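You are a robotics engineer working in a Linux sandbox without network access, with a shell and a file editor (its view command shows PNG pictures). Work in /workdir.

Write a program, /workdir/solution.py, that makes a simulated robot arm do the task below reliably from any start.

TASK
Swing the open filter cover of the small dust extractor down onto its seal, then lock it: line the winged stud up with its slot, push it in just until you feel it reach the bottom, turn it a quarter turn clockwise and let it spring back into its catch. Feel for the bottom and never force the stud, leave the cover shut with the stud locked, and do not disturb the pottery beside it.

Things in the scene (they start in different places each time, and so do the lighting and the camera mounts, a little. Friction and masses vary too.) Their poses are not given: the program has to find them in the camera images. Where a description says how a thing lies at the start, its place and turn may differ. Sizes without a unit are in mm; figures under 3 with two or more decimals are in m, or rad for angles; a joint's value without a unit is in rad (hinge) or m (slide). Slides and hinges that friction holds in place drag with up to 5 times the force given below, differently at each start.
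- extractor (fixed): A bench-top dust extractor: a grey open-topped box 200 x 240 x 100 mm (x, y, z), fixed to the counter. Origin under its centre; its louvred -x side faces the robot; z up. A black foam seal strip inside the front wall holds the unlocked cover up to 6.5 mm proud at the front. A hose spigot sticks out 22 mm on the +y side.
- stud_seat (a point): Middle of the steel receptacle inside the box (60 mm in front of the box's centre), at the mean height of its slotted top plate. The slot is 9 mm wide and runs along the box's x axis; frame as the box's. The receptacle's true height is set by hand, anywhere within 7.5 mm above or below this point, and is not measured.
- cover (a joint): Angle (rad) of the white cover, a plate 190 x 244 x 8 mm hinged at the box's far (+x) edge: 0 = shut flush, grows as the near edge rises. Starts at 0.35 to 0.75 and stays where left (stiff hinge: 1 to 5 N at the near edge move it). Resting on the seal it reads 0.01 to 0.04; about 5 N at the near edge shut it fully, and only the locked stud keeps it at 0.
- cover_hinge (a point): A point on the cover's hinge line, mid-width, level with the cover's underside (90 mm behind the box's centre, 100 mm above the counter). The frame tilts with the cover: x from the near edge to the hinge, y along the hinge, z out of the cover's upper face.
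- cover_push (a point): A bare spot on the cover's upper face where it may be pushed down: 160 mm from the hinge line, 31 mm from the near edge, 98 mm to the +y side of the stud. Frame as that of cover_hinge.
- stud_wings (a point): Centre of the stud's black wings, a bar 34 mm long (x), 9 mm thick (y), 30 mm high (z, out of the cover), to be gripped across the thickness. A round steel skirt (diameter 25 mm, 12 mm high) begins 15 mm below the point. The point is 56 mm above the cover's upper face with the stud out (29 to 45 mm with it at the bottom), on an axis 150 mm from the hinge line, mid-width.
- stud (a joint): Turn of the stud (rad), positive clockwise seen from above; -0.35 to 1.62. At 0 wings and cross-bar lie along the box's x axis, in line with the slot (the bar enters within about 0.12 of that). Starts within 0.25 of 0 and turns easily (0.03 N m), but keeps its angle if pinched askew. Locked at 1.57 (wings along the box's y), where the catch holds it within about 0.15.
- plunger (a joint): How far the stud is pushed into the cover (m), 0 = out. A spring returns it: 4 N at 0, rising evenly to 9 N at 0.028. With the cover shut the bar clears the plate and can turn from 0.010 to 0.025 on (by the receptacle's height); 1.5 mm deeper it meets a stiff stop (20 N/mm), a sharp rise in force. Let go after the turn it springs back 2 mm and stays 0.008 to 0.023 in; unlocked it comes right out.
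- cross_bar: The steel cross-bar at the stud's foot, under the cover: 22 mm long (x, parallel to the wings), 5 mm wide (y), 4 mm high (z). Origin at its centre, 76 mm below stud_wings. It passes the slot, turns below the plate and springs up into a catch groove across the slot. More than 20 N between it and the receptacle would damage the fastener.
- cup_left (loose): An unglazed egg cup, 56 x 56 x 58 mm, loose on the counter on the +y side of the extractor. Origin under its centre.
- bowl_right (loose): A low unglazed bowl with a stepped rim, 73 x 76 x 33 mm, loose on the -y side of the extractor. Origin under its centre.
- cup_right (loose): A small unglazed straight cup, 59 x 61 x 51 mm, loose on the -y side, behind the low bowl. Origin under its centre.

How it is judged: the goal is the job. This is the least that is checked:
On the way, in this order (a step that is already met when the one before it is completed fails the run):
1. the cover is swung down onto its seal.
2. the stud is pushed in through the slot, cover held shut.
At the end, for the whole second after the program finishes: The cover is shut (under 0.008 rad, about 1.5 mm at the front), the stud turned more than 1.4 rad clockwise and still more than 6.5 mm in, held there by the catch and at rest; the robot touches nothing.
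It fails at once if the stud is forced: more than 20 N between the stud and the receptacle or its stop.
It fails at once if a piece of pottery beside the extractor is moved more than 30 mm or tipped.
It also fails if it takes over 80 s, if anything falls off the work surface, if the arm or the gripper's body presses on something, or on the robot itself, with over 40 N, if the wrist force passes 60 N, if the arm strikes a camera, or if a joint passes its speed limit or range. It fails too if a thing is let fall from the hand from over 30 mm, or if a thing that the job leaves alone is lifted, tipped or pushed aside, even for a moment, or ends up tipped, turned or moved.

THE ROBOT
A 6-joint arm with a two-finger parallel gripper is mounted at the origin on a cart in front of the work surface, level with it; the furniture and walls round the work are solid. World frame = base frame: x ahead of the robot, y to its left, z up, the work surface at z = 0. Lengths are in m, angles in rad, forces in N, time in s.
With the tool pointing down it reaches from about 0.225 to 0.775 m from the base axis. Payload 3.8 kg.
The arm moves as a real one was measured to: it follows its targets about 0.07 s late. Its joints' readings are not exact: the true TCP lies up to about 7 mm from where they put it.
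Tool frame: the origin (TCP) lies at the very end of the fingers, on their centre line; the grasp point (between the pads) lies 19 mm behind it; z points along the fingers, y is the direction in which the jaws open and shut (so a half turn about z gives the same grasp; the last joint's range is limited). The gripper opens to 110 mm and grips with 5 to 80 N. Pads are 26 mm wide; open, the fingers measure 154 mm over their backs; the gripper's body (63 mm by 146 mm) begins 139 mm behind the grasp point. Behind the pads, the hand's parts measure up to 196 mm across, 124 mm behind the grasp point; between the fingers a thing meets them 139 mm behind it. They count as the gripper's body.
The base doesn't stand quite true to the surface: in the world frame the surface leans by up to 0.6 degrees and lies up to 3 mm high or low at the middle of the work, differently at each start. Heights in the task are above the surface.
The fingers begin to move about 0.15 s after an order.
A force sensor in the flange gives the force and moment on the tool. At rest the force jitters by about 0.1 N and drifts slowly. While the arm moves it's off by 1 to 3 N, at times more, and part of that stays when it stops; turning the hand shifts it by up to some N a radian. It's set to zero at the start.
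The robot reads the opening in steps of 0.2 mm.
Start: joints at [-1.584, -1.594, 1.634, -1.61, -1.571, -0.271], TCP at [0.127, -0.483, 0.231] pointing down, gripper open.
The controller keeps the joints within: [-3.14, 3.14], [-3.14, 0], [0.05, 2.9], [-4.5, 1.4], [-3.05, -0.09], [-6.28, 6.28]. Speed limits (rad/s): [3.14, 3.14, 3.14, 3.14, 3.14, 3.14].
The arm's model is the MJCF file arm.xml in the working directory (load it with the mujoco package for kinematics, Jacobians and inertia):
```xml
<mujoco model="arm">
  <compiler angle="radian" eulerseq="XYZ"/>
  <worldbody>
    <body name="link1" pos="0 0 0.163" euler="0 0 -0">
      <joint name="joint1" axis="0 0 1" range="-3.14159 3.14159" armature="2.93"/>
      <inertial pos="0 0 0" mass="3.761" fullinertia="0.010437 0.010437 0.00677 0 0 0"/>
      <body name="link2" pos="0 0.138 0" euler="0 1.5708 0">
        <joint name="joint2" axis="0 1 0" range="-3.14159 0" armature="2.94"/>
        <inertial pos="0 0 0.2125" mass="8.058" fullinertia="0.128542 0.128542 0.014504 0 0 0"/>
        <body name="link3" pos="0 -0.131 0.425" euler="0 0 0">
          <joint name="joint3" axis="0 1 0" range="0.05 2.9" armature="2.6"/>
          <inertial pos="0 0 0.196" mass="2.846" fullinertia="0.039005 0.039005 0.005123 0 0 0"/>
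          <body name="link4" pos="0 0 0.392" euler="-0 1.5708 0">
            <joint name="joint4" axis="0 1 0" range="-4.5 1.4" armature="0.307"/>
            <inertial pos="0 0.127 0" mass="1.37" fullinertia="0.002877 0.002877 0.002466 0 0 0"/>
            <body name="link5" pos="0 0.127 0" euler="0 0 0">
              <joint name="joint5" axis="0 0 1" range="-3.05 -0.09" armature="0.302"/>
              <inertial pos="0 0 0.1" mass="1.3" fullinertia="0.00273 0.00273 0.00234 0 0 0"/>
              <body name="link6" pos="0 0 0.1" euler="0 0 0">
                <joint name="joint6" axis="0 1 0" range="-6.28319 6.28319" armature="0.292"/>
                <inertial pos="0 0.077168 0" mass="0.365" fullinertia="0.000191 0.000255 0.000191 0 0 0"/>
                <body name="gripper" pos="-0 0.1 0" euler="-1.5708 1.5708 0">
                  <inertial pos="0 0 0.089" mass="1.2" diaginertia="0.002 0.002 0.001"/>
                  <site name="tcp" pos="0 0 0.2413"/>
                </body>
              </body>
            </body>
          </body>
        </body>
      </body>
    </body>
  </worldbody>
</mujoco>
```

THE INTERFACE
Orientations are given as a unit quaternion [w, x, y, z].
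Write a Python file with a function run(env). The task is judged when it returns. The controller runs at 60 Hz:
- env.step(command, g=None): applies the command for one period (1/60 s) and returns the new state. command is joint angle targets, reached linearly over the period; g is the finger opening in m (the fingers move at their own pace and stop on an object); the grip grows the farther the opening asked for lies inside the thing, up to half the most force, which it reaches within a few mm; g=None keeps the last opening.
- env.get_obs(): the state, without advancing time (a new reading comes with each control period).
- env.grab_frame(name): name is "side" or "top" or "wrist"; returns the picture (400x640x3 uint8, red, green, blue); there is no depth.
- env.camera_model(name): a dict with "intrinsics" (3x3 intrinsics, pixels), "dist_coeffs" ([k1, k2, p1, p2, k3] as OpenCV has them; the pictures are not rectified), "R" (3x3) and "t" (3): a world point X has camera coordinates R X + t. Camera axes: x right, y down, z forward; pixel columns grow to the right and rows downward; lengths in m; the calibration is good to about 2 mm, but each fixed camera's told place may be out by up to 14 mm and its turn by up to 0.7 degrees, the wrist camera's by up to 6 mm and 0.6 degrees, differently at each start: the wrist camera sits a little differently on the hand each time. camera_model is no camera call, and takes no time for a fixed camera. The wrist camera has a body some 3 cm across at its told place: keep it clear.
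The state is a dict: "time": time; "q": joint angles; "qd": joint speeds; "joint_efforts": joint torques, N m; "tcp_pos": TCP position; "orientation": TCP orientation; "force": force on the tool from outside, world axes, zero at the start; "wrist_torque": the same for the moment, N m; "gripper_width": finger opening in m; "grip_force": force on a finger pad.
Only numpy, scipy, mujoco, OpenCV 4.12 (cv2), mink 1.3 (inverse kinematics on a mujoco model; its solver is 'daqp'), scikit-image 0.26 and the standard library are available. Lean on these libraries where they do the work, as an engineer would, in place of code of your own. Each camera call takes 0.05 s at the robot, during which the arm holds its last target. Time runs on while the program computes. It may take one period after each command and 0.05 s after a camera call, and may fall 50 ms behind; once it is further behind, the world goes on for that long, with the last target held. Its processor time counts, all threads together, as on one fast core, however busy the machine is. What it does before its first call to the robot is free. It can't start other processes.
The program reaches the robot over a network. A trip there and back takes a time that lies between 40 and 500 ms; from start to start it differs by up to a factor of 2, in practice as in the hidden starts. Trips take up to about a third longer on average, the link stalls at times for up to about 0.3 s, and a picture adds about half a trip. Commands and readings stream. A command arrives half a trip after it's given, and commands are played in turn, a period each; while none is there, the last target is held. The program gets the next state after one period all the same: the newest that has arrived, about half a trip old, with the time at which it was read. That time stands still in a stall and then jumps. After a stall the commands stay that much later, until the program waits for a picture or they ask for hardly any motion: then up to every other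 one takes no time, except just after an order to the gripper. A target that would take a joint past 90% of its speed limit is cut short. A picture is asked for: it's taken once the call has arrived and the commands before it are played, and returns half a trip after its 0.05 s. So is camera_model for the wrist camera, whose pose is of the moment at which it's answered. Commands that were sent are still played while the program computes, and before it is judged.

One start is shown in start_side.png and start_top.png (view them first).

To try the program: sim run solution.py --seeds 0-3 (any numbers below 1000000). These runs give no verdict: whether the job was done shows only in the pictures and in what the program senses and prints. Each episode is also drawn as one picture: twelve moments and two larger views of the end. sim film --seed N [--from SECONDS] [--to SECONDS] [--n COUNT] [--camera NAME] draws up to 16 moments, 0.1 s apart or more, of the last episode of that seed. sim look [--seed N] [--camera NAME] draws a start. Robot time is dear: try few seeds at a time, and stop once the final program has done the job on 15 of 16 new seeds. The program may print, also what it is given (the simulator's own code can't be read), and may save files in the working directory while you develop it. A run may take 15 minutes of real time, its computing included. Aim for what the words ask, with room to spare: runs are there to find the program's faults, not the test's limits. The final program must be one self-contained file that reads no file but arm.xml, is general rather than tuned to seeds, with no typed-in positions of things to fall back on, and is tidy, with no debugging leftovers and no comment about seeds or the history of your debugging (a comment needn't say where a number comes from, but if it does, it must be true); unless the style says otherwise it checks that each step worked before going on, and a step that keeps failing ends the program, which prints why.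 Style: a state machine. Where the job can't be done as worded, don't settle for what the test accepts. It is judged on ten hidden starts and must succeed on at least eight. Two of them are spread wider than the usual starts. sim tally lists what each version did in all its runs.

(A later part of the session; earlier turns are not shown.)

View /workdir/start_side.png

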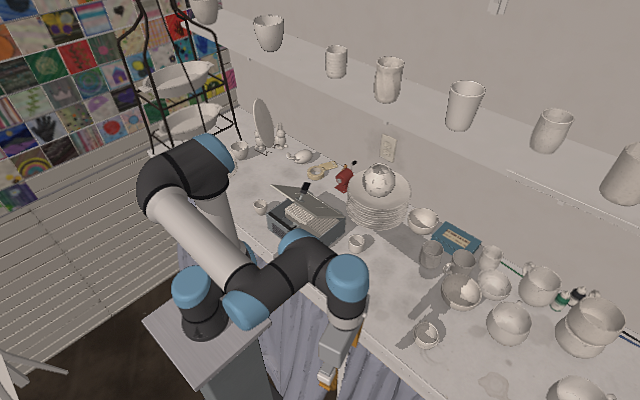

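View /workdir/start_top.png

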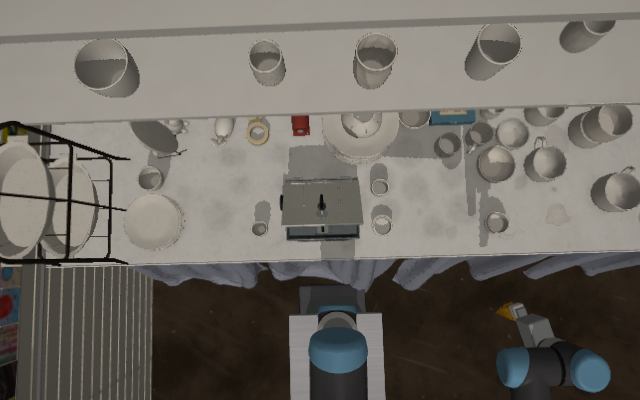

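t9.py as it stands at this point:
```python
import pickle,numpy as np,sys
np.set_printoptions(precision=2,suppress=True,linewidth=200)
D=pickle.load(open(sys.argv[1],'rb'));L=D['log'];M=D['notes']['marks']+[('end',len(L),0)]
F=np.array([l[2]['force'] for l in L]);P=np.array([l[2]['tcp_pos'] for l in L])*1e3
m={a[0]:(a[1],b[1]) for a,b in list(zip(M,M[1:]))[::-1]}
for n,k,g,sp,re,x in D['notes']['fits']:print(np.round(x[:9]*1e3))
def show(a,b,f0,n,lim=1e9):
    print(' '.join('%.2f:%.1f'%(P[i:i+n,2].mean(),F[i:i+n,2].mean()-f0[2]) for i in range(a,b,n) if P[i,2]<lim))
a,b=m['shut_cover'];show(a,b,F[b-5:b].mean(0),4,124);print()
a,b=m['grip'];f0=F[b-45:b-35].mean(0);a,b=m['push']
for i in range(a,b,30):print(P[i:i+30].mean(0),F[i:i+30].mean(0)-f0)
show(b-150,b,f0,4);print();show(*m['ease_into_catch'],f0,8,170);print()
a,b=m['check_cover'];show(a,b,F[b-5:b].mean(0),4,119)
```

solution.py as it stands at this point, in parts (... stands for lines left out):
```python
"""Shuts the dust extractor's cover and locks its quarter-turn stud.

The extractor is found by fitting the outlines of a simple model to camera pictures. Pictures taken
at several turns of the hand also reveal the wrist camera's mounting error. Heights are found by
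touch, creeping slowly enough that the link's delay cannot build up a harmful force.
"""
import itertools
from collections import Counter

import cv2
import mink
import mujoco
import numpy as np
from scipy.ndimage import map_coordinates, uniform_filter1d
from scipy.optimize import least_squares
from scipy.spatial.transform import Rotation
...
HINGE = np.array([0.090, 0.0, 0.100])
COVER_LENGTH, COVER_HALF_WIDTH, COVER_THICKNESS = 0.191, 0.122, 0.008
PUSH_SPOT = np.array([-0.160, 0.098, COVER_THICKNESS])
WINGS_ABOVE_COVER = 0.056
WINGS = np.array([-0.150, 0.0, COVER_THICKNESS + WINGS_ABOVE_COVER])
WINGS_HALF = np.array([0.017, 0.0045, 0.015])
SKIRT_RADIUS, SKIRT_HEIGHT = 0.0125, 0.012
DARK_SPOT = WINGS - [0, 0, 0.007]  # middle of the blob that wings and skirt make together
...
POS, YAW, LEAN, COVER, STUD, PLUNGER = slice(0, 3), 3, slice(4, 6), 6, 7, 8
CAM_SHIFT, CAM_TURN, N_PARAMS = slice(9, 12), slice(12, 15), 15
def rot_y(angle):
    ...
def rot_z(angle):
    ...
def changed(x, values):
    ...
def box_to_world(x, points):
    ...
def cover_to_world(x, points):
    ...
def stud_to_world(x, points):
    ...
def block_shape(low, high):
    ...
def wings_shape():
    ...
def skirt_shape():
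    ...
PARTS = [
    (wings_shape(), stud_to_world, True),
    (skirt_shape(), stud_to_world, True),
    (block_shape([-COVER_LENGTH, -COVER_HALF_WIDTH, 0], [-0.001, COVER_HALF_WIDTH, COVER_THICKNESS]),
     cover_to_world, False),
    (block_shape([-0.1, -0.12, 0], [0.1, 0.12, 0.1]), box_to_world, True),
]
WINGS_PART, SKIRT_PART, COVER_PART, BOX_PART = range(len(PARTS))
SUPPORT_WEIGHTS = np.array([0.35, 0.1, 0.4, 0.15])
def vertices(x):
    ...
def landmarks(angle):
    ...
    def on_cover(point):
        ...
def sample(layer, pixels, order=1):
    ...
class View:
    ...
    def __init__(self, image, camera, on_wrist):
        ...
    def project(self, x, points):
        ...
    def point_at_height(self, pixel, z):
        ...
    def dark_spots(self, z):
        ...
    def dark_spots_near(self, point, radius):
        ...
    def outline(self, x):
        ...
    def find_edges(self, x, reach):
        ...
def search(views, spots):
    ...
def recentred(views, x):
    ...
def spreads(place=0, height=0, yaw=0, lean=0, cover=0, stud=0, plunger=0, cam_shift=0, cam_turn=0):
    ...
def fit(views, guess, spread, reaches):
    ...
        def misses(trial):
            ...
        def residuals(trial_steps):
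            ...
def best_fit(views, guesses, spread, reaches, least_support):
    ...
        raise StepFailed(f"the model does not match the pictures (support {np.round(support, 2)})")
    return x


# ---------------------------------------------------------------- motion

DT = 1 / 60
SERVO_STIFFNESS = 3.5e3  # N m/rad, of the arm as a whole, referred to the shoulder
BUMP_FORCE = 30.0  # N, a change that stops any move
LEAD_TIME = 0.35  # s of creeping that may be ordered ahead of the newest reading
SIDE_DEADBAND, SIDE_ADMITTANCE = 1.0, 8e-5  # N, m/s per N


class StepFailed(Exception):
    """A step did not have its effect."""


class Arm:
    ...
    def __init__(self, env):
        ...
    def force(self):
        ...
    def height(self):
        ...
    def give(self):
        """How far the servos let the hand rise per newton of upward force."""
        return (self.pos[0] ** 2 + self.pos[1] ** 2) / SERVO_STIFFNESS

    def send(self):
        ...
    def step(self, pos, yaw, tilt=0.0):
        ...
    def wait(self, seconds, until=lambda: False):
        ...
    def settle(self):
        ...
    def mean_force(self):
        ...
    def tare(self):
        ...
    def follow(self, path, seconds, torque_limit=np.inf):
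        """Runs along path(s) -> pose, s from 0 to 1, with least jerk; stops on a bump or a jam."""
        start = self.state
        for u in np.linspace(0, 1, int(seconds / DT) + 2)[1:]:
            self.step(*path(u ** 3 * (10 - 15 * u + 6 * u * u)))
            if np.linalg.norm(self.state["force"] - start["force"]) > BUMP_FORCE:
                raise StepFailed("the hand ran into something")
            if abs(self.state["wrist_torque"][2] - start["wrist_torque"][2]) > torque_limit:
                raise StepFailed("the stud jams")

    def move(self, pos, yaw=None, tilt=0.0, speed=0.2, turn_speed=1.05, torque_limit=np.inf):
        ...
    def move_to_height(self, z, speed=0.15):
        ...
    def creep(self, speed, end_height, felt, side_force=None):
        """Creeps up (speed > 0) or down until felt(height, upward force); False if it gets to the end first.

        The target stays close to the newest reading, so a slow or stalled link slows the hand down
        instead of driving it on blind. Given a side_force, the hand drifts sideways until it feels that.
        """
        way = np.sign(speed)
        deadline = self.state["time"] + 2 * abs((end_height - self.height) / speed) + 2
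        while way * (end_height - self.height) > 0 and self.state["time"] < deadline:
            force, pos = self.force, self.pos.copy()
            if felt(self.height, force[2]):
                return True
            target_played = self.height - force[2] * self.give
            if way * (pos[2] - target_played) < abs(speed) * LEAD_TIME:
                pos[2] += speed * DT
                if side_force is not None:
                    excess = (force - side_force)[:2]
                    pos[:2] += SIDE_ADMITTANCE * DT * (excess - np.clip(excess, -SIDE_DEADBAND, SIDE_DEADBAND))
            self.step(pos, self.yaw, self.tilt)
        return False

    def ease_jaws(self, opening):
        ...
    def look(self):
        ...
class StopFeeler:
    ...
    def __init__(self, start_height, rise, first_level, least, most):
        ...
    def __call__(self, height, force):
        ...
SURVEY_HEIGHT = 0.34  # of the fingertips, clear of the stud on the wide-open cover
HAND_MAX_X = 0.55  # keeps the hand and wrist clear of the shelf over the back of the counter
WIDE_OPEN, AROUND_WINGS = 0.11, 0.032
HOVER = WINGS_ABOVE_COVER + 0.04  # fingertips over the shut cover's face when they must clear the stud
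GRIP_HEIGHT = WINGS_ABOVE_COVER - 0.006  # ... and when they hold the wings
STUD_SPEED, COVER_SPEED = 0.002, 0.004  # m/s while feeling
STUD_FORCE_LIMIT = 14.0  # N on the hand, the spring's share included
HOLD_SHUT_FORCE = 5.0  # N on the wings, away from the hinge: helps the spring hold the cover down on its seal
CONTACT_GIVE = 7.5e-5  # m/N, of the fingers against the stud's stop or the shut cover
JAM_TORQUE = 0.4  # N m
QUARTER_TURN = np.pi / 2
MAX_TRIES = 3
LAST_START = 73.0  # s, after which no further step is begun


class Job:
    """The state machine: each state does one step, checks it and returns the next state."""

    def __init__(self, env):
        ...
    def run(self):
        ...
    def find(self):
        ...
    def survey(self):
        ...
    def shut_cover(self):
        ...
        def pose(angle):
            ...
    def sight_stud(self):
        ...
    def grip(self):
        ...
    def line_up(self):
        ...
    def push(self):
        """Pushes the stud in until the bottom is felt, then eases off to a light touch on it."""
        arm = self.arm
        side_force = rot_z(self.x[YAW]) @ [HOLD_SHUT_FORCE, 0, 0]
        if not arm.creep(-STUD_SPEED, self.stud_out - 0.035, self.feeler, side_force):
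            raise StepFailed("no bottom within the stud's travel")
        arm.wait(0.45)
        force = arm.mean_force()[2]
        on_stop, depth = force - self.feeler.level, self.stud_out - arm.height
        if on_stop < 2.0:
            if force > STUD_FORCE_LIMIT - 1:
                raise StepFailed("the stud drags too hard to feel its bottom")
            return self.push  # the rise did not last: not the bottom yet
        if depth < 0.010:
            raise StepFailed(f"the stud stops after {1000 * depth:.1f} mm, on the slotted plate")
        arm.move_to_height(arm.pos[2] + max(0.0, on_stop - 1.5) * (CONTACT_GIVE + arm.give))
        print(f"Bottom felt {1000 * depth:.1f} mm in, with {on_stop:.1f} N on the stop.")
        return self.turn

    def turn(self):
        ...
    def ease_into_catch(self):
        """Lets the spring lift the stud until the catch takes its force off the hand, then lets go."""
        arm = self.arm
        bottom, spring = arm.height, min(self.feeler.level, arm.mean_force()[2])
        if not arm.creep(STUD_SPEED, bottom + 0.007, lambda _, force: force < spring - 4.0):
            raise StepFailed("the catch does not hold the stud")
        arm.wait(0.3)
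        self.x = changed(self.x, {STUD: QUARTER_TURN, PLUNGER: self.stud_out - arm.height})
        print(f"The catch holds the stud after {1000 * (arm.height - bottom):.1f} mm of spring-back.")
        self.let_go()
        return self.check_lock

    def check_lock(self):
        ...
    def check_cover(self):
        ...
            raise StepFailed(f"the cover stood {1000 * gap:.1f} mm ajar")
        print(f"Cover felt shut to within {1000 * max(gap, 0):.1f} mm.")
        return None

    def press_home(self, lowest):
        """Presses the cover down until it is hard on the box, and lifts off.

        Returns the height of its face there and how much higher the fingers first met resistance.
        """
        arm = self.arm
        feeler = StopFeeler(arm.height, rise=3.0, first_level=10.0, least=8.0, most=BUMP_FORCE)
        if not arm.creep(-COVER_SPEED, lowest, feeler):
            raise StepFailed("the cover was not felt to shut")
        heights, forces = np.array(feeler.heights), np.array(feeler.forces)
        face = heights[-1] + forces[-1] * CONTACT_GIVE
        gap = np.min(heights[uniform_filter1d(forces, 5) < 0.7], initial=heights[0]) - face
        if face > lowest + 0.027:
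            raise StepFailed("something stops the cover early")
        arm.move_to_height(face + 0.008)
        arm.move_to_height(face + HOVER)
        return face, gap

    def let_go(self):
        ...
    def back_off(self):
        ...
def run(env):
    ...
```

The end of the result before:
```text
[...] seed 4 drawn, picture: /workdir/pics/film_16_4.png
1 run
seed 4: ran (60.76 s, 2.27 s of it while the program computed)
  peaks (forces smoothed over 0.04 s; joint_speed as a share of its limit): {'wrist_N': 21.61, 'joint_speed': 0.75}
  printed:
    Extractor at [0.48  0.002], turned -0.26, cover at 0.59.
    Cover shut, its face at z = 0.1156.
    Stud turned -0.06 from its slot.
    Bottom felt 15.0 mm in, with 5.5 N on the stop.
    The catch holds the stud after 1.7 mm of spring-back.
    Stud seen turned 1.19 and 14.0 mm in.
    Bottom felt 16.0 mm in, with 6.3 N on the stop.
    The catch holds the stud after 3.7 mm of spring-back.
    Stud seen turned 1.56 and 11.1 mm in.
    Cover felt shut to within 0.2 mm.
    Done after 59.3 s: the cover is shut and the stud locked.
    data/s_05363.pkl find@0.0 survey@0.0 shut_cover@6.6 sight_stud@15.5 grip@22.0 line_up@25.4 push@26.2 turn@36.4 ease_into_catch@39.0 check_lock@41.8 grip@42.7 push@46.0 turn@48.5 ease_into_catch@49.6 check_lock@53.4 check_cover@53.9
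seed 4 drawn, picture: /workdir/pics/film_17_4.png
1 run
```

```bash
cd /workdir; python t9.py data/s_05363.pkl | tail -1; python - <<'E'
import pickle,glob,numpy as np
for f in sorted(glob.glob('data/s_*')):
    D=pickle.load(open(f,'rb'));L=D['log'];a=[m for m in D['notes']['marks'] if m[0]=='check_cover'][-1][1]
    F=np.array([l[2]['force'][2] for l in L[a:]]);P=np.array([l[2]['tcp_pos'][2] for l in L[a:]])*1e3
    k=P.argmin();j=np.argmax(P<P[k]+7.5);print(f,' '.join('%.1f:%.1f'%(P[i:i+5].mean()-P[k],F[i:i+5].mean()-F[j+22:j+30].mean()) for i in range(j+20,k,5)))
E
```

```text
118.83:0.5 118.55:0.6 118.29:0.7 118.03:0.5 117.76:0.5 117.48:0.4 117.22:0.6 116.96:0.3 116.70:0.4 116.43:0.6 116.16:0.7 115.89:0.6 115.63:0.9 115.39:2.5 115.22:4.5 115.05:6.7 114.91:8.9 114.74:10.9 114.58:13.0 114.42:15.2 114.39:15.4 114.74:10.1 115.61:1.4 117.32:0.1 119.57:0.3
data/s_01303.pkl 6.4:-0.1 6.3:0.1 6.1:-0.2 5.7:-0.1 5.4:-0.2 5.1:-0.3 4.7:-0.4 4.4:-0.5 4.1:-0.3 3.7:-0.4 3.4:-0.4 3.1:-0.3 2.7:-0.5 2.4:-0.3 2.1:-0.3 1.7:-0.4 1.4:-0.3 1.1:0.9 0.9:3.5 0.7:5.9 0.5:8.1 0.3:10.7 0.1:13.3 0.0:14.5
data/s_01879.pkl 6.5:-0.0 6.5:0.0 6.4:0.1 6.1:-0.1 5.7:-0.4 5.4:-0.4 5.0:-0.4 4.7:-0.4 4.4:-0.4 4.1:-0.3 3.7:-0.3 3.4:-0.2 3.1:-0.1 2.7:-0.1 2.4:0.1 2.1:0.1 1.7:0.1 1.4:0.2 1.1:2.0 0.9:4.4 0.7:7.1 0.5:9.5 0.3:12.2 0.1:14.7
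data/s_03957.pkl 6.5:-0.1 6.4:0.1 6.2:-0.2 5.8:-0.2 5.5:0.1 5.2:0.0 4.9:-0.0 4.6:-0.0 4.3:-0.0 3.9:-0.1 3.6:0.0 3.3:0.2 2.9:0.1 2.6:-0.1 2.2:-0.1 1.9:-0.1 1.6:0.1 1.3:0.4 1.0:2.4 0.8:4.8 0.6:7.3 0.4:9.8 0.2:12.4 0.0:14.6
data/s_04994.pkl 6.3:0.0 6.3:0.0 6.0:0.1 5.7:-0.2 5.3:0.1 5.0:0.0 4.7:0.1 4.3:0.1 4.0:0.1 3.7:0.0 3.3:0.1 3.0:0.1 2.7:0.0 2.3:0.1 2.0:0.1 1.7:0.0 1.3:0.2 1.0:1.5 0.8:3.9 0.6:6.2 0.4:8.5 0.2:10.8 0.1:13.2
data/s_05035.pkl 7.3:0.1 7.2:-0.1 6.8:0.0 6.5:0.1 6.2:0.2 5.8:0.2 5.5:0.2 5.2:0.1 4.8:0.1 4.5:0.1 4.2:0.0 3.8:0.0 3.5:-0.0 3.2:-0.1 2.8:-0.0 2.5:-0.2 2.2:-0.2 1.8:-0.3 1.5:-0.2 1.2:0.9 1.0:2.3 0.8:4.2 0.6:6.0 0.4:8.1 0.3:10.0 0.1:12.2
data/s_05363.pkl 6.2:0.0 6.2:-0.0 6.1:-0.0 5.8:-0.1 5.4:-0.0 5.1:-0.0 4.8:0.0 4.4:0.2 4.1:0.3 3.8:0.2 3.4:0.1 3.1:-0.0 2.8:0.1 2.4:0.0 2.1:0.2 1.8:0.3 1.4:0.3 1.1:1.5 0.9:3.8 0.7:6.6 0.5:9.2 0.3:11.8 0.1:14.5 0.1:14.6
```

```bash
cd /workdir; python - <<'E'
s=open('solution.py').read()
def R(a,b):
    global s
    assert s.count(a)==1,a
    s=s.replace(a,b)
R("        gap = np.min(heights[uniform_filter1d(forces, 5) < 0.7], initial=heights[0]) - face\n","""        untouched = uniform_filter1d(forces, 5) < np.median(forces[:len(forces) // 2 + 1]) + 0.6
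        gap = np.min(heights[untouched], initial=heights[0]) - face
""")
R("Returns the height of its face there and how much higher the fingers first met resistance.","Returns the height of its face there and, if the fingers began clear of it, how much higher they met it.")
R("LAST_START = 73.0","LAST_START = 71.0")
R("The catch holds the stud after {1000 * (arm.height - bottom):.1f} mm of spring-back.","Stud held after springing back {1000 * (arm.height - bottom):.1f} mm.")
open('solution.py','w').write(s)
E
awk 'length>120' solution.py; sim run solution.py --seeds 1001-1004; sim run solution.py --seeds 1005-1008
```

```text
seed 1001: ran (50.28 s, 2.05 s of it while the program computed)
  peaks (forces smoothed over 0.04 s; joint_speed as a share of its limit): {'wrist_N': 16.78, 'joint_speed': 0.71}
  printed:
    Extractor at [ 0.511 -0.219], turned -0.09, cover at 0.39.
    Cover shut, its face at z = 0.1105.
    Stud turned -0.15 from its slot.
    Bottom felt 19.0 mm in, with 5.5 N on the stop.
    Stud held after springing back 3.6 mm.
    Stud seen turned 1.56 and 15.0 mm in.
    Cover felt shut to within 0.3 mm.
    Done after 48.9 s: the cover is shut and the stud locked.
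seed 1002: ran (54.68 s, 2.09 s of it while the program computed)
  peaks (forces smoothed over 0.04 s; joint_speed as a share of its limit): {'wrist_N': 19.07, 'joint_speed': 0.72}
  printed:
    Extractor at [ 0.513 -0.07 ], turned -0.11, cover at 0.48.
    Cover shut, its face at z = 0.1130.
    Stud turned 0.04 from its slot.
    Bottom felt 24.3 mm in, with 5.0 N on the stop.
    Stud held after springing back 3.6 mm.
    Stud seen turned 1.57 and 18.1 mm in.
    Cover felt shut to within 0.2 mm.
    Done after 53.2 s: the cover is shut and the stud locked.
seed 1003: ran (55.04 s, 2.07 s of it while the program computed)
  peaks (forces smoothed over 0.04 s; joint_speed as a share of its limit): {'wrist_N': 17.84, 'joint_speed': 0.67}
  printed:
    Extractor at [ 0.524 -0.147], turned 0.25, cover at 0.65.
    Cover shut, its face at z = 0.1120.
    Stud turned 0.13 from its slot.
    Bottom felt 23.3 mm in, with 5.6 N on the stop.
    Stud held after springing back 3.7 mm.
    Stud seen turned 1.57 and 18.8 mm in.
    Cover felt shut to within 0.1 mm.
    Done after 53.6 s: the cover is shut and the stud locked.
seed 1004: ran (56.78 s, 1.99 s of it while the program computed)
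  peaks (forces smoothed over 0.04 s; joint_speed as a share of its limit): {'wrist_N': 16.87, 'joint_speed': 0.7}
  printed:
    Extractor at [ 0.489 -0.201], turned -0.00, cover at 0.60.
    Cover shut, its face at z = 0.1096.
    Stud turned 0.14 from its slot.
    Bottom felt 27.2 mm in, with 5.9 N on the stop.
    Stud held after springing back 3.7 mm.
    Stud seen turned 1.55 and 23.7 mm in.
    Cover felt shut to within 0.0 mm.
    Done after 55.3 s: the cover is shut and the stud locked.
seed 1001 drawn, picture: /workdir/pics/film_21_1001.png
seed 1002 drawn, picture: /workdir/pics/film_21_1002.png
seed 1003 drawn, picture: /workdir/pics/film_21_1003.png
seed 1004 drawn, picture: /workdir/pics/film_21_1004.png
4 run
seed 1005: ran (57.48 s, 1.99 s of it while the program computed)
  peaks (forces smoothed over 0.04 s; joint_speed as a share of its limit): {'wrist_N': 20.78, 'joint_speed': 0.71}
  printed:
    Extractor at [0.574 0.184], turned -0.12, cover at 0.67.
    Cover shut, its face at z = 0.1130.
    Stud turned 0.23 from its slot.
    Bottom felt 24.6 mm in, with 5.2 N on the stop.
    Stud held after springing back 3.6 mm.
    Stud seen turned 1.57 and 20.9 mm in.
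    Cover felt shut to within 0.2 mm.
    Done after 56.0 s: the cover is shut and the stud locked.
seed 1006: ran (51.05 s, 1.95 s of it while the program computed)
  peaks (forces smoothed over 0.04 s; joint_speed as a share of its limit): {'wrist_N': 18.79, 'joint_speed': 0.74}
  printed:
    Extractor at [0.531 0.022], turned -0.37, cover at 0.65.
    Cover shut, its face at z = 0.1138.
    Stud turned -0.08 from its slot.
    Bottom felt 20.9 mm in, with 5.0 N on the stop.
    Stud held after springing back 3.6 mm.
    Stud seen turned 1.58 and 16.5 mm in.
    Cover felt shut to within 0.1 mm.
    Done after 49.6 s: the cover is shut and the stud locked.
seed 1007: stopped at 80.00 s: out of time (80.0 s, 2.33 s of it while the program computed)
  peaks (forces smoothed over 0.04 s; joint_speed as a share of its limit): {'wrist_N': 25.32, 'joint_speed': 0.7}
  printed:
    Extractor at [0.495 0.139], turned 0.21, cover at 0.56.
    Cover shut, its face at z = 0.1095.
    Stud turned 0.21 from its slot.
    Bottom felt 20.3 mm in, with 5.2 N on the stop.
    turn failed: the stud jams
    Stud turned 0.00 from its slot.
seed 1008: ran (60.15 s, 2.01 s of it while the program computed)
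  peaks (forces smoothed over 0.04 s; joint_speed as a share of its limit): {'wrist_N': 20.91, 'joint_speed': 0.73}
  printed:
    Extractor at [0.542 0.043], turned -0.23, cover at 0.48.
    Cover shut, its face at z = 0.1152.
    Stud turned -0.12 from its slot.
    Bottom felt 26.4 mm in, with 5.4 N on the stop.
    Stud held after springing back 3.5 mm.
    Stud seen turned 1.56 and 22.3 mm in.
    Cover felt shut to within 0.2 mm.
    Done after 58.7 s: the cover is shut and the stud locked.
seed 1005 drawn, picture: /workdir/pics/film_25_1005.png
seed 1006 drawn, picture: /workdir/pics/film_25_1006.png
seed 1007 drawn, picture: /workdir/pics/film_25_1007.png
seed 1008 drawn, picture: /workdir/pics/film_25_1008.png
4 run
```

```bash
cd /workdir; cat > stop.py <<'E'

def _bo(self): raise StepFailed('dev stop')
Job.back_off=_bo
E
cat solution.py stop.py log.py > dev.py; sim run dev.py --seeds 1007 | tail -6; cat > t11.py <<'E'
import pickle,glob,os,numpy as np
np.set_printoptions(precision=2,suppress=True,linewidth=200)
for f in sorted(glob.glob('data/s_*'),key=os.path.getmtime):
    D=pickle.load(open(f,'rb'));L=D['log'];M=D['notes']['marks']+[('end',len(L),0)]
    m={a[0]:(a[1],b[1]) for a,b in list(zip(M,M[1:]))[::-1]}
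    F=np.array([l[2]['force'] for l in L]);T=np.array([l[2]['wrist_torque'][2] for l in L]);Q=np.array([l[2]['q'][5] for l in L])
    a,b=m['grip'];k=a+np.argmax([l[1]<.03 for l in L[a:b]]);t0=T[k-8:k].mean();f0=F[k-8:k].mean(0)
    a,b=m['turn'];print(f,'lineup %.2f'%(T[m['push'][0]]-t0),' '.join('%.2f:%.2f'%(Q[i]-Q[a],T[i:i+5].mean()-t0) for i in range(a,b,12)))
for i in range(a,b,6):print(round(Q[i]-Q[a],3),F[i]-f0,round(T[i]-t0,3))
E
python t11.py
```

```text
    Bottom felt 20.3 mm in, with 5.2 N on the stop.
    turn failed: the stud jams
    Giving up: cannot back off: dev stop.
    data/s_04692.pkl find@0.0 survey@0.0 shut_cover@6.8 sight_stud@17.4 grip@24.7 line_up@28.1 push@28.9 turn@44.2 _bo@46.9
seed 1007 drawn, picture: /workdir/pics/film_26_1007.png
1 run
data/s_04994.pkl lineup 0.08 0.00:0.08 0.00:0.09 0.01:0.09 0.04:0.08 0.11:0.08 0.22:0.06 0.38:0.05 0.56:0.01 0.76:-0.01 0.97:-0.04 1.16:-0.06 1.32:-0.06 1.44:-0.08 1.52:-0.08 1.56:-0.07 1.57:-0.08 1.57:-0.08
data/s_01879.pkl lineup -0.08 0.00:-0.08 0.00:-0.08 0.00:0.03 0.03:0.09 0.09:0.10 0.19:0.09 0.34:0.09 0.41:0.09 0.58:0.09 0.71:0.08 0.90:0.07 1.10:0.06 1.28:0.05 1.41:0.05 1.50:0.05 1.55:0.05 1.57:0.05
data/s_03957.pkl lineup 0.08 0.00:0.08 -0.00:0.08 0.01:0.08 0.04:0.09 0.11:0.09 0.22:0.09 0.37:0.09 0.55:0.10 0.76:0.10 0.96:0.12 1.15:0.13 1.31:0.15 1.43:0.16 1.52:0.17 1.56:0.18 1.57:0.18 1.57:0.18
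data/s_01303.pkl lineup -0.07 0.00:-0.06 0.00:-0.05 0.01:0.03 0.04:0.05 0.11:0.07 0.22:0.08 0.38:0.10 0.56:0.12 0.76:0.13 0.97:0.14 1.16:0.15 1.31:0.15 1.44:0.15 1.52:0.13 1.56:0.13 1.57:0.13 1.57:0.13
data/s_05035.pkl lineup 0.10 0.00:0.10 0.00:0.10 0.01:0.11 0.04:0.11 0.11:0.12 0.22:0.12 0.38:0.12 0.56:0.11 0.76:0.10 0.97:0.09 1.16:0.08 1.32:0.07 1.44:0.05 1.52:0.05 1.56:0.05 1.57:0.05 1.57:0.05
data/s_05363.pkl lineup 0.12 0.00:0.11 -0.00:0.12 0.01:0.13 0.05:0.13 0.15:0.13 0.15:0.11 0.31:0.12 0.49:0.11 0.70:0.10 0.89:0.09 1.04:0.08 1.15:0.08 1.19:0.08
data/s_04692.pkl lineup -0.09 0.00:-0.10 0.00:-0.11 0.00:0.02 0.03:0.05 0.09:0.07 0.20:0.09 0.36:0.12 0.53:0.14 0.73:0.19 0.94:0.21 1.13:0.24 1.30:0.25 1.42:0.27 1.51:0.28
0.0 [3.38 0.26 8.96] -0.102
0.0 [3.51 0.1  8.08] -0.11
0.0 [3.29 0.29 7.9 ] -0.113
0.001 [3.56 0.34 7.85] -0.089
0.004 [3.62 0.55 7.73] -0.009
0.014 [3.62 0.23 7.73] 0.051
0.032 [3.54 0.64 8.11] 0.047
0.06 [3.5  0.43 7.72] 0.054
0.094 [3.66 0.67 7.66] 0.056
0.147 [3.47 0.86 8.16] 0.072
0.202 [4.1  0.87 7.91] 0.085
0.278 [4.47 1.79 7.8 ] 0.08
0.357 [5.12 0.91 7.69] 0.116
0.445 [5.02 2.14 7.08] 0.123
0.531 [4.99 2.46 7.35] 0.145
0.637 [5.87 2.05 7.61] 0.155
0.73 [5.58 2.08 8.31] 0.187
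0.833 [6.43 1.76 7.57] 0.172
0.943 [7.45 2.48 6.91] 0.202
1.041 [8.16 2.58 7.05] 0.237
1.127 [7.76 1.77 7.51] 0.238
1.222 [8.42 1.71 6.79] 0.242
1.3 [8.04 1.42 7.1 ] 0.268
1.37 [8.94 1.96 6.66] 0.269
1.424 [8.44 1.52 7.01] 0.275
1.477 [8.63 1.23 7.19] 0.283
1.511 [9.08 0.72 6.44] 0.285
```

```bash
cd /workdir; python - <<'E'
s=open('solution.py').read()
def R(a,b):
    global s
    assert s.count(a)==1,a
    s=s.replace(a,b)
R('''stops on a bump or a jam."""
        start = self.state
''','''stops on a bump or a jam.

        A jam is a sudden change of torque, since the reading also drifts slowly as the hand turns.
        """
        start_force, torques = self.force, deque(maxlen=round(0.3 / DT))
''')
R('''            if np.linalg.norm(self.state["force"] - start["force"]) > BUMP_FORCE:''','''            torques.append(self.state["wrist_torque"][2])
            if np.linalg.norm(self.force - start_force) > BUMP_FORCE:''')
R('''abs(self.state["wrist_torque"][2] - start["wrist_torque"][2]) > torque_limit''','''abs(torques[-1] - torques[0]) > torque_limit''')
R("import Counter","import Counter, deque")
R("JAM_TORQUE = 0.4  # N m","JAM_TORQUE = 0.45  # N m, more than a reversal of the stud's friction")
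R("min(self.feeler.level, arm.mean_force()[2])","min(self.feeler.level, arm.mean_force()[2] - LIGHT_TOUCH)")
R("on_stop - 1.5)","on_stop - LIGHT_TOUCH)")
R("HOLD_SHUT_FORCE = 5.0","LIGHT_TOUCH = 1.5  # N left on the stop during the turn\nHOLD_SHUT_FORCE = 5.0")
open('solution.py','w').write(s)
E
awk 'length>120' solution.py; sim run solution.py --seeds 1007; sim run solution.py --seeds 2001-2004;  sim run solution.py --seeds 2005-2008
```

```text
seed 1007: ran (58.8 s, 2.13 s of it while the program computed)
  peaks (forces smoothed over 0.04 s; joint_speed as a share of its limit): {'wrist_N': 25.32, 'joint_speed': 0.7}
  printed:
    Extractor at [0.495 0.139], turned 0.21, cover at 0.56.
    Cover shut, its face at z = 0.1095.
    Stud turned 0.21 from its slot.
    Bottom felt 20.3 mm in, with 5.2 N on the stop.
    Stud held after springing back 3.6 mm.
    Stud seen turned 1.58 and 18.2 mm in.
    Cover felt shut to within 0.1 mm.
    Done after 57.3 s: the cover is shut and the stud locked.
seed 1007 drawn, picture: /workdir/pics/film_27_1007.png
1 run
seed 2001: ran (54.73 s, 2.05 s of it while the program computed)
  peaks (forces smoothed over 0.04 s; joint_speed as a share of its limit): {'wrist_N': 22.66, 'joint_speed': 0.69}
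  printed:
    Extractor at [ 0.525 -0.183], turned 0.08, cover at 0.53.
    Cover shut, its face at z = 0.1109.
    Stud turned -0.07 from its slot.
    Bottom felt 13.2 mm in, with 5.2 N on the stop.
    Stud held after springing back 3.7 mm.
    Stud seen turned 1.57 and 10.5 mm in.
    check_cover failed: the cover stood 1.2 mm ajar
    Cover felt shut to within 0.1 mm.
    Done after 53.3 s: the cover is shut and the stud locked.
seed 2002: ran (57.2 s, 2.17 s of it while the program computed)
  peaks (forces smoothed over 0.04 s; joint_speed as a share of its limit): {'wrist_N': 21.09, 'joint_speed': 0.7}
  printed:
    Extractor at [0.492 0.199], turned 0.32, cover at 0.62.
    Cover shut, its face at z = 0.1143.
    Stud turned -0.16 from its slot.
    Bottom felt 22.2 mm in, with 5.1 N on the stop.
    Stud held after springing back 3.7 mm.
    Stud seen turned 1.58 and 20.9 mm in.
    Cover felt shut to within 0.1 mm.
    Done after 55.7 s: the cover is shut and the stud locked.
seed 2003: ran (49.7 s, 1.91 s of it while the program computed)
  peaks (forces smoothed over 0.04 s; joint_speed as a share of its limit): {'wrist_N': 19.47, 'joint_speed': 0.73}
  printed:
    Extractor at [0.492 0.015], turned 0.03, cover at 0.36.
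    Cover shut, its face at z = 0.1087.
    Stud turned -0.01 from its slot.
    Bottom felt 17.7 mm in, with 5.2 N on the stop.
    Stud held after springing back 3.7 mm.
    Stud seen turned 1.56 and 14.0 mm in.
    Cover felt shut to within 0.1 mm.
    Done after 48.3 s: the cover is shut and the stud locked.
seed 2004: ran (49.81 s, 1.93 s of it while the program computed)
  peaks (forces smoothed over 0.04 s; joint_speed as a share of its limit): {'wrist_N': 18.53, 'joint_speed': 0.68}
  printed:
    Extractor at [ 0.496 -0.058], turned 0.34, cover at 0.57.
    Cover shut, its face at z = 0.1140.
    Stud turned -0.21 from its slot.
    Bottom felt 18.3 mm in, with 5.3 N on the stop.
    Stud held after springing back 3.7 mm.
    Stud seen turned 1.56 and 13.3 mm in.
    Cover felt shut to within 0.1 mm.
    Done after 48.4 s: the cover is shut and the stud locked.
seed 2001 drawn, picture: /workdir/pics/film_31_2001.png
seed 2002 drawn, picture: /workdir/pics/film_31_2002.png
seed 2003 drawn, picture: /workdir/pics/film_31_2003.png
seed 2004 drawn, picture: /workdir/pics/film_31_2004.png
4 run
seed 2005: ran (51.38 s, 2.04 s of it while the program computed)
  peaks (forces smoothed over 0.04 s; joint_speed as a share of its limit): {'wrist_N': 18.52, 'joint_speed': 0.73}
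  printed:
    Extractor at [0.484 0.128], turned -0.01, cover at 0.63.
    Cover shut, its face at z = 0.1121.
    Stud turned -0.16 from its slot.
    Bottom felt 15.5 mm in, with 5.6 N on the stop.
    Stud held after springing back 3.7 mm.
    Stud seen turned 1.57 and 11.9 mm in.
    Cover felt shut to within 0.5 mm.
    Done after 49.9 s: the cover is shut and the stud locked.
seed 2006: ran (56.5 s, 1.88 s of it while the program computed)
  peaks (forces smoothed over 0.04 s; joint_speed as a share of its limit): {'wrist_N': 16.48, 'joint_speed': 0.73}
  printed:
    Extractor at [0.488 0.089], turned -0.05, cover at 0.47.
    Cover shut, its face at z = 0.1091.
    Stud turned 0.22 from its slot.
    Bottom felt 27.2 mm in, with 5.7 N on the stop.
    Stud held after springing back 3.7 mm.
    Stud seen turned 1.58 and 23.7 mm in.
    Cover felt shut to within 0.2 mm.
    Done after 55.1 s: the cover is shut and the stud locked.
seed 2007: ran (50.99 s, 1.9 s of it while the program computed)
  peaks (forces smoothed over 0.04 s; joint_speed as a share of its limit): {'wrist_N': 26.48, 'joint_speed': 0.71}
  printed:
    Extractor at [ 0.556 -0.005], turned 0.08, cover at 0.47.
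    Cover shut, its face at z = 0.1124.
    Stud turned 0.05 from its slot.
    Bottom felt 16.3 mm in, with 5.1 N on the stop.
    Stud held after springing back 3.7 mm.
    Stud seen turned 1.57 and 14.5 mm in.
    Cover felt shut to within 0.2 mm.
    Done after 49.6 s: the cover is shut and the stud locked.
seed 2008: ran (50.91 s, 1.77 s of it while the program computed)
  peaks (forces smoothed over 0.04 s; joint_speed as a share of its limit): {'wrist_N': 19.58, 'joint_speed': 0.75}
  printed:
    Extractor at [0.552 0.047], turned -0.63, cover at 0.45.
    Cover shut, its face at z = 0.1111.
    Stud turned 0.12 from its slot.
    Bottom felt 17.8 mm in, with 5.4 N on the stop.
    Stud held after springing back 3.6 mm.
    Stud seen turned 1.57 and 15.4 mm in.
    Cover felt shut to within 0.1 mm.
    Done after 49.5 s: the cover is shut and the stud locked.
seed 2005 drawn, picture: /workdir/pics/film_35_2005.png
seed 2006 drawn, picture: /workdir/pics/film_35_2006.png
seed 2007 drawn, picture: /workdir/pics/film_35_2007.png
seed 2008 drawn, picture: /workdir/pics/film_35_2008.png
4 run
```

```bash
cd /workdir; cp solution.py v_prev.py; sed -i 's/HOLD_SHUT_FORCE = 5.0/HOLD_SHUT_FORCE = 9.0/; s/SIDE_ADMITTANCE = 1.0, 8e-5/SIDE_ADMITTANCE = 1.0, 1.5e-4/' solution.py; cat solution.py log.py > dev.py; sim run dev.py --seeds 2001; python t9.py $(ls -t data/s_* | head -1); python t8.py 1; python t11.py | grep $(ls -t data/s_* | head -1)
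```

```text
seed 2001: ran (52.07 s, 2.11 s of it while the program computed)
  peaks (forces smoothed over 0.04 s; joint_speed as a share of its limit): {'wrist_N': 22.66, 'joint_speed': 0.69}
  printed:
    Extractor at [ 0.525 -0.183], turned 0.08, cover at 0.53.
    Cover shut, its face at z = 0.1109.
    Stud turned -0.07 from its slot.
    Bottom felt 13.2 mm in, with 4.2 N on the stop.
    Stud held after springing back 3.7 mm.
    Stud seen turned 1.57 and 8.2 mm in.
    Cover felt shut to within 0.5 mm.
    Done after 50.6 s: the cover is shut and the stud locked.
    data/s_03059.pkl find@0.0 survey@0.0 shut_cover@5.9 sight_stud@16.0 grip@22.5 line_up@25.6 push@26.3 turn@38.0 ease_into_catch@41.2 check_lock@44.9 check_cover@45.5
seed 2001 drawn, picture: /workdir/pics/film_36_2001.png
1 run
[ 525. -169.   -1.  102.   -2.    0.  557.  -21.    0.]
[ 525. -183.    3.   76.  -10.   -0.  527.  -84.    0.]
[ 525. -185.    2.   76.  -14.    2.    7.  -67.    0.]
[ 525. -185.    2.   76.  -14.    2.    0. 1568.    8.]
123.67:2.3 123.40:2.4 123.12:2.2 122.86:2.3 122.60:2.4 122.32:2.3 122.06:2.3 121.77:2.4 121.52:2.5 121.24:2.4 120.96:2.4 120.70:2.2 120.43:2.4 120.16:2.4 119.90:2.6 119.64:2.3 119.35:2.4 119.08:2.5 118.81:2.5 118.55:2.5 118.29:2.5 118.22:2.4 118.22:2.4 118.22:2.4 118.07:2.4 117.64:2.3 117.60:2.2 117.40:2.3 117.12:2.3 116.87:2.3 116.72:2.4 116.53:2.2 116.24:2.4 115.98:2.6 115.72:2.9 115.46:3.2 115.24:3.3 115.02:3.6 114.76:3.8 114.52:4.1 114.26:4.4 114.01:4.7 113.75:5.0 113.48:4.9 113.23:5.2 112.99:5.5 112.72:5.7 112.46:5.9 112.21:6.3 111.96:6.6 111.71:6.9 111.45:7.2 111.18:7.5 110.95:7.7 110.69:8.0 110.42:8.4 110.22:10.0 110.04:12.1 109.88:14.5 109.73:16.9 109.55:19.1 109.41:21.5 109.40:21.4 109.80:14.6 110.83:3.2 112.65:-0.0 115.00:0.1 117.10:0.6 118.42:0.5 119.03:-0.1 121.15:-1.7

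[ 466.12 -187.38  160.84] [ 0.75 -1.02  1.29]
[ 465.91 -187.43  160.15] [ 2.31 -0.75  3.01]
[ 465.72 -187.45  159.23] [ 4.09 -0.69  3.13]
[ 465.58 -187.47  158.34] [ 4.96 -0.56  3.44]
[ 465.49 -187.49  157.52] [ 5.63 -0.42  3.61]
[ 465.43 -187.5   156.76] [ 6.19 -0.38  3.72]
[ 465.36 -187.51  156.04] [ 6.4  -0.39  3.83]
[ 465.33 -187.53  155.38] [ 6.72 -0.39  3.96]
[ 465.29 -187.54  154.75] [ 6.88 -0.5   3.98]
[ 465.26 -187.55  154.12] [ 7.07 -0.41  4.19]
[ 465.24 -187.56  153.51] [ 7.32 -0.37  4.24]
[ 465.22 -187.57  152.93] [ 7.33 -0.26  4.17]
[ 465.19 -187.58  152.36] [ 7.31 -0.38  4.31]
[ 465.17 -187.58  151.79] [ 7.36 -0.36  4.42]
[ 465.15 -187.6   151.22] [ 7.32 -0.29  4.63]
[ 465.13 -187.6   150.64] [ 7.4  -0.45  4.72]
[ 465.1  -187.62  150.06] [ 7.33 -0.46  4.75]
[ 465.09 -187.63  149.51] [ 7.24 -0.4   4.76]
[ 465.06 -187.64  149.  ] [ 7.21 -0.52  4.66]
[ 465.04 -187.65  148.51] [ 7.26 -0.5   4.95]
[ 465.04 -187.66  148.03] [ 7.22 -0.33  5.77]
[ 465.08 -187.71  147.75] [6.57 0.26 8.77]
[ 465.08 -187.72  147.73] [6.51 0.25 8.83]
[ 465.04 -187.71  147.93] [ 7.12 -0.25  6.52]
149.09:4.7 149.04:4.6 148.97:4.6 148.89:4.6 148.85:4.6 148.79:4.8 148.71:4.7 148.65:4.9 148.58:4.9 148.51:5.0 148.45:5.0 148.37:5.1 148.31:5.1 148.25:5.1 148.15:5.0 148.11:5.1 148.04:5.3 147.97:5.7 147.94:6.2 147.90:6.8 147.85:7.3 147.81:7.9 147.77:8.5 147.71:9.0 147.72:9.1 147.73:9.0 147.73:9.0 147.73:9.1 147.73:9.0 147.72:9.0 147.73:9.0 147.71:9.0 147.72:9.1 147.72:8.8 147.76:8.6 147.81:8.0 147.87:7.3 147.91:6.8

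147.93:6.4 147.93:6.3 147.98:5.8 148.18:5.2 148.44:5.1 148.70:5.0 148.96:5.0 149.22:4.8 149.48:4.8 149.76:4.7 150.01:4.7 150.27:4.7 150.52:4.6 150.80:4.3 151.06:4.3 151.33:4.2 151.51:2.0 151.58:-1.0 151.63:-2.7 151.62:-2.6 151.62:-2.6 151.61:-2.3 151.56:0.6 151.29:-0.2 151.27:-0.2 152.99:-1.6 165.84:-2.1

117.43:-1.5 116.02:-1.4 115.80:-0.9 115.84:-0.8 115.85:-0.7 115.86:-0.6 115.88:-0.7 115.81:-0.7 115.61:-0.7 115.32:-0.7 115.05:-0.8 114.80:-0.8 114.51:-0.9 114.26:-0.7 113.98:-0.7 113.72:-0.7 113.46:-0.7 113.18:-0.8 112.91:-0.9 112.65:-0.8 112.38:-0.6 112.12:-0.8 111.85:-0.7 111.58:-0.6 111.33:0.0 111.12:1.2 110.91:1.8 110.66:2.6 110.45:4.4 110.29:6.5 110.12:8.5 109.96:10.5 109.81:12.6 109.78:12.9 110.11:7.7 111.01:0.0 112.70:-1.2 114.94:-1.1 116.97:-0.9 118.30:-1.2 118.80:-1.5 119.42:-2.4
s_03059.pkl qd 2.17 j6@16.9 stall 0.02 hinge 2.3 peak 22.3 grip [ 0.2  -1.23 -0.49] push max [7.61 1.66 9.3 ] turn tz 0.15 fz 5.0..6.8 held-free [10.16  0.83 -3.46]
     [1.   0.38 1.   0.84] [0.93 0.83 0.98 0.68] [0.98 0.96 0.96 0.41] [0.97 1.   0.97 0.12]
data/s_03059.pkl lineup 0.11 0.00:0.10 0.00:0.10 0.01:0.10 0.04:0.10 0.12:0.12 0.24:0.12 0.39:0.13 0.58:0.13 0.78:0.14 0.98:0.13 1.17:0.12 1.33:0.10 1.45:0.10 1.53:0.09 1.56:0.08 1.57:0.08 1.57:0.08
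```

```bash
cd /workdir; python - <<'E'
import pickle,glob,numpy as np,mujoco
from scipy.optimize import nnls
np.set_printoptions(precision=3,suppress=True,linewidth=200)
m=mujoco.MjModel.from_xml_path('arm.xml');d=mujoco.MjData(m)
A=[];B=[];Z=[]
for f in sorted(glob.glob('data/s_*')):
    D=pickle.load(open(f,'rb'));L=D['log'];M=D['notes']['marks']+[('end',len(L),0)]
    mm={a[0]:(a[1],b[1]) for a,b in list(zip(M,M[1:]))[::-1]}
    F=np.array([l[2]['force'] for l in L]);a,b=mm['grip'];k=a+np.argmax([l[1]<.03 for l in L[a:b]]);f0=F[k-8:k].mean(0)
    e=mm['push'][1];s=slice(e-38,e-28)
    dq=np.mean([l[2]['q']-l[0] for l in L[s]],0);ff=F[s].mean(0)-f0
    d.qpos[:]=L[e-35][0];mujoco.mj_forward(m,d);J=np.zeros((3,6));mujoco.mj_jacSite(m,d,J,None,0)
    tau=J.T@ff;print(ff,tau,dq*1e3,tau/dq);A.append(J[2]*tau);B.append(J[2]@dq);Z.append(np.c_[tau,dq])
Z=np.array(Z);k=(Z[...,0]**2).sum(0)/(Z[...,0]*Z[...,1]).sum(0);print(k);A=np.array(A);print(np.array(B)*1e3,A@(1/k)*1e3)
E
```

```text
[ 1.555  0.833 11.624] [ 0.4   -5.264 -6.116 -1.585  0.429 -0.   ] [ 0.026 -0.86  -1.008 -1.309  0.234  0.031] [15530.173  6122.224  6066.278  1211.409  1832.641    -0.039]
[-2.141  2.057 15.101] [ 0.919 -5.958 -6.064 -0.622  0.488  0.   ] [ 0.171 -0.989 -0.977 -0.284  0.534  0.078] [5389.635 6024.595 6206.081 2189.266  913.706    0.029]
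[6.494 0.274 8.974] [ 1.344 -4.407 -6.498 -2.598  1.425 -0.   ] [ 0.263 -0.764 -1.1   -2.201  1.179 -0.084] [5105.861 5765.237 5907.634 1180.218 1208.059    0.069]
[-3.414 -0.569 12.164] [ 0.099 -5.581 -4.302 -0.064 -0.26   0.   ] [ 0.041 -0.915 -0.71  -0.018 -0.205 -0.061] [2414.331 6097.675 6057.399 3566.102 1265.669   -0.05 ]
[ 2.504  0.289 11.729] [-0.182 -5.099 -6.716 -2.024  0.121 -0.   ] [-0.027 -0.837 -1.111 -1.745  0.138  0.054] [6810.669 6094.689 6042.712 1160.007  875.365   -0.041]
[-2.556  0.948 11.967] [ 0.829 -5.499 -4.599 -0.339  0.362  0.   ] [ 0.153 -0.917 -0.736 -0.173  0.344 -0.089] [5426.615 5997.572 6247.745 1965.372 1051.755   -0.027]
[ 1.459 -0.944  9.996] [-0.68  -5.424 -5.448 -1.509 -0.304 -0.   ] [-0.192 -0.921 -0.978 -1.566 -0.523 -0.093] [3537.    5891.979 5570.648  963.544  580.683    0.017]
[ 1.684 -0.112 10.822] [-0.077 -4.345 -5.923 -1.645  0.123 -0.   ] [ 0.042 -0.733 -0.971 -1.305  0.147 -0.093] [-1864.407  5928.594  6100.429  1260.771   831.131     0.016]
[5115.423 6000.86  6013.385 1172.812 1149.015    0.168]
[1.002 0.89  1.115 0.767 1.064 0.794 1.122 0.891] [1.018 0.932 1.093 0.78  1.071 0.819 1.051 0.904]
```

```bash
cd /workdir; python - <<'E'
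s=open('solution.py').read()
def R(a,b):
    global s
    assert s.count(a)==1,a
    s=s.replace(a,b)
R("SERVO_STIFFNESS = 3.5e3  # N m/rad, of the arm as a whole, referred to the shoulder","SERVO_STIFFNESS = np.array([6000, 6000, 6000, 1200, 1200, 1200])  # N m/rad")
R('''        """How far the servos let the hand rise per newton of upward force."""
        return (self.pos[0] ** 2 + self.pos[1] ** 2) / SERVO_STIFFNESS
''','''        """How far the servos let the fingertips rise per newton of force along x, y and z."""
        model, jacobian = self.kinematics.model, np.zeros((3, len(self.q)))
        mujoco.mj_jacSite(model, self.kinematics.data, jacobian, None, model.site("tcp").id)
        return jacobian @ (jacobian[2] / SERVO_STIFFNESS)
''')
R("force[2] * self.give","self.give @ force")
R("CONTACT_GIVE + arm.give)","CONTACT_GIVE + arm.give[2])")
open('solution.py','w').write(s)
E
python - <<'E'
from solution import *
class E:
    def get_obs(s): return dict(q=np.array([-.3,-1.69,1.44,-1.32,-1.57,2.84]),tcp_pos=np.array([.45,0,.34]),orientation=np.array([0,1.,0,0]),gripper_width=.1)
    def step(s,q,g): return s.get_obs()
a=Arm(E());a.step(np.array([.45,0,.3]),0.);print(a.give*1e3)
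E
sim run solution.py --seeds 3001-3004;  sim run solution.py --seeds 3005-3008
```

```text
[ 0.03982844 -0.01242355  0.07874695]
seed 3001: ran (57.47 s, 2.13 s of it while the program computed)
  peaks (forces smoothed over 0.04 s; joint_speed as a share of its limit): {'wrist_N': 23.99, 'joint_speed': 0.76}
  printed:
    Extractor at [ 0.497 -0.112], turned -0.36, cover at 0.42.
    Cover shut, its face at z = 0.1136.
    Stud turned 0.22 from its slot.
    Bottom felt 24.3 mm in, with 6.0 N on the stop.
    Stud held after springing back 3.6 mm.
    Stud seen turned 1.57 and 19.9 mm in.
    Cover felt shut to within 0.1 mm.
    Done after 56.0 s: the cover is shut and the stud locked.
seed 3002: ran (53.2 s, 2.06 s of it while the program computed)
  peaks (forces smoothed over 0.04 s; joint_speed as a share of its limit): {'wrist_N': 16.67, 'joint_speed': 0.73}
  printed:
    Extractor at [0.542 0.082], turned -0.24, cover at 0.40.
    Cover shut, its face at z = 0.1124.
    Stud turned 0.19 from its slot.
    Bottom felt 18.5 mm in, with 6.2 N on the stop.
    Stud held after springing back 3.5 mm.
    Stud seen turned 1.57 and 13.0 mm in.
    Cover felt shut to within 0.1 mm.
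    Done after 51.7 s: the cover is shut and the stud locked.
seed 3003: ran (52.06 s, 1.96 s of it while the program computed)
  peaks (forces smoothed over 0.04 s; joint_speed as a share of its limit): {'wrist_N': 15.41, 'joint_speed': 0.71}
  printed:
    Extractor at [0.527 0.176], turned 0.04, cover at 0.42.
    Cover shut, its face at z = 0.1120.
    Stud turned 0.12 from its slot.
    Bottom felt 20.1 mm in, with 4.9 N on the stop.
    Stud held after springing back 3.5 mm.
    Stud seen turned 1.57 and 16.9 mm in.
    Cover felt shut to within 0.2 mm.
    Done after 50.6 s: the cover is shut and the stud locked.
seed 3004: ran (49.43 s, 2.17 s of it while the program computed)
  peaks (forces smoothed over 0.04 s; joint_speed as a share of its limit): {'wrist_N': 16.0, 'joint_speed': 0.73}
  printed:
    Extractor at [0.537 0.035], turned -0.18, cover at 0.71.
    Cover shut, its face at z = 0.1145.
    Stud turned 0.02 from its slot.
    Bottom felt 14.5 mm in, with 6.0 N on the stop.
    Stud held after springing back 3.5 mm.
    Stud seen turned 1.57 and 9.3 mm in.
    Cover felt shut to within 0.1 mm.
    Done after 48.0 s: the cover is shut and the stud locked.
seed 3001 drawn, picture: /workdir/pics/film_40_3001.png
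seed 3002 drawn, picture: /workdir/pics/film_40_3002.png
seed 3003 drawn, picture: /workdir/pics/film_40_3003.png
seed 3004 drawn, picture: /workdir/pics/film_40_3004.png
4 run
seed 3005: ran (49.78 s, 2.05 s of it while the program computed)
  peaks (forces smoothed over 0.04 s; joint_speed as a share of its limit): {'wrist_N': 18.09, 'joint_speed': 0.73}
  printed:
    Extractor at [0.449 0.2  ], turned -0.08, cover at 0.68.
    Cover shut, its face at z = 0.1173.
    Stud turned 0.17 from its slot.
    Bottom felt 14.7 mm in, with 4.9 N on the stop.
    Stud held after springing back 3.6 mm.
    Stud seen turned 1.57 and 11.2 mm in.
    Cover felt shut to within 0.1 mm.
    Done after 48.4 s: the cover is shut and the stud locked.
seed 3006: ran (52.28 s, 1.92 s of it while the program computed)
  peaks (forces smoothed over 0.04 s; joint_speed as a share of its limit): {'wrist_N': 22.38, 'joint_speed': 0.72}
  printed:
    Extractor at [0.502 0.03 ], turned 0.07, cover at 0.38.
    Cover shut, its face at z = 0.1132.
    Stud turned -0.02 from its slot.
    Bottom felt 18.6 mm in, with 6.5 N on the stop.
    Stud held after springing back 3.6 mm.
    Stud seen turned 1.57 and 13.5 mm in.
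    Cover felt shut to within 0.0 mm.
    Done after 50.8 s: the cover is shut and the stud locked.
seed 3007: ran (56.49 s, 1.91 s of it while the program computed)
  peaks (forces smoothed over 0.04 s; joint_speed as a share of its limit): {'wrist_N': 20.34, 'joint_speed': 0.71}
  printed:
    Extractor at [0.563 0.15 ], turned -0.18, cover at 0.38.
    Cover shut, its face at z = 0.1119.
    Stud turned -0.25 from its slot.
    Bottom felt 27.0 mm in, with 5.2 N on the stop.
    Stud held after springing back 3.5 mm.
    Stud seen turned 1.56 and 23.1 mm in.
    Cover felt shut to within 0.1 mm.
    Done after 55.0 s: the cover is shut and the stud locked.
seed 3008: ran (55.22 s, 1.99 s of it while the program computed)
  peaks (forces smoothed over 0.04 s; joint_speed as a share of its limit): {'wrist_N': 18.51, 'joint_speed': 0.71}
  printed:
    Extractor at [ 0.524 -0.085], turned -0.02, cover at 0.43.
    Cover shut, its face at z = 0.1136.
    Stud turned 0.23 from its slot.
    Bottom felt 24.4 mm in, with 5.7 N on the stop.
    Stud held after springing back 3.6 mm.
    Stud seen turned 1.58 and 23.1 mm in.
    Cover felt shut to within 0.1 mm.
    Done after 53.6 s: the cover is shut and the stud locked.
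seed 3005 drawn, picture: /workdir/pics/film_44_3005.png
seed 3006 drawn, picture: /workdir/pics/film_44_3006.png
seed 3007 drawn, picture: /workdir/pics/film_44_3007.png
seed 3008 drawn, picture: /workdir/pics/film_44_3008.png
4 run
```

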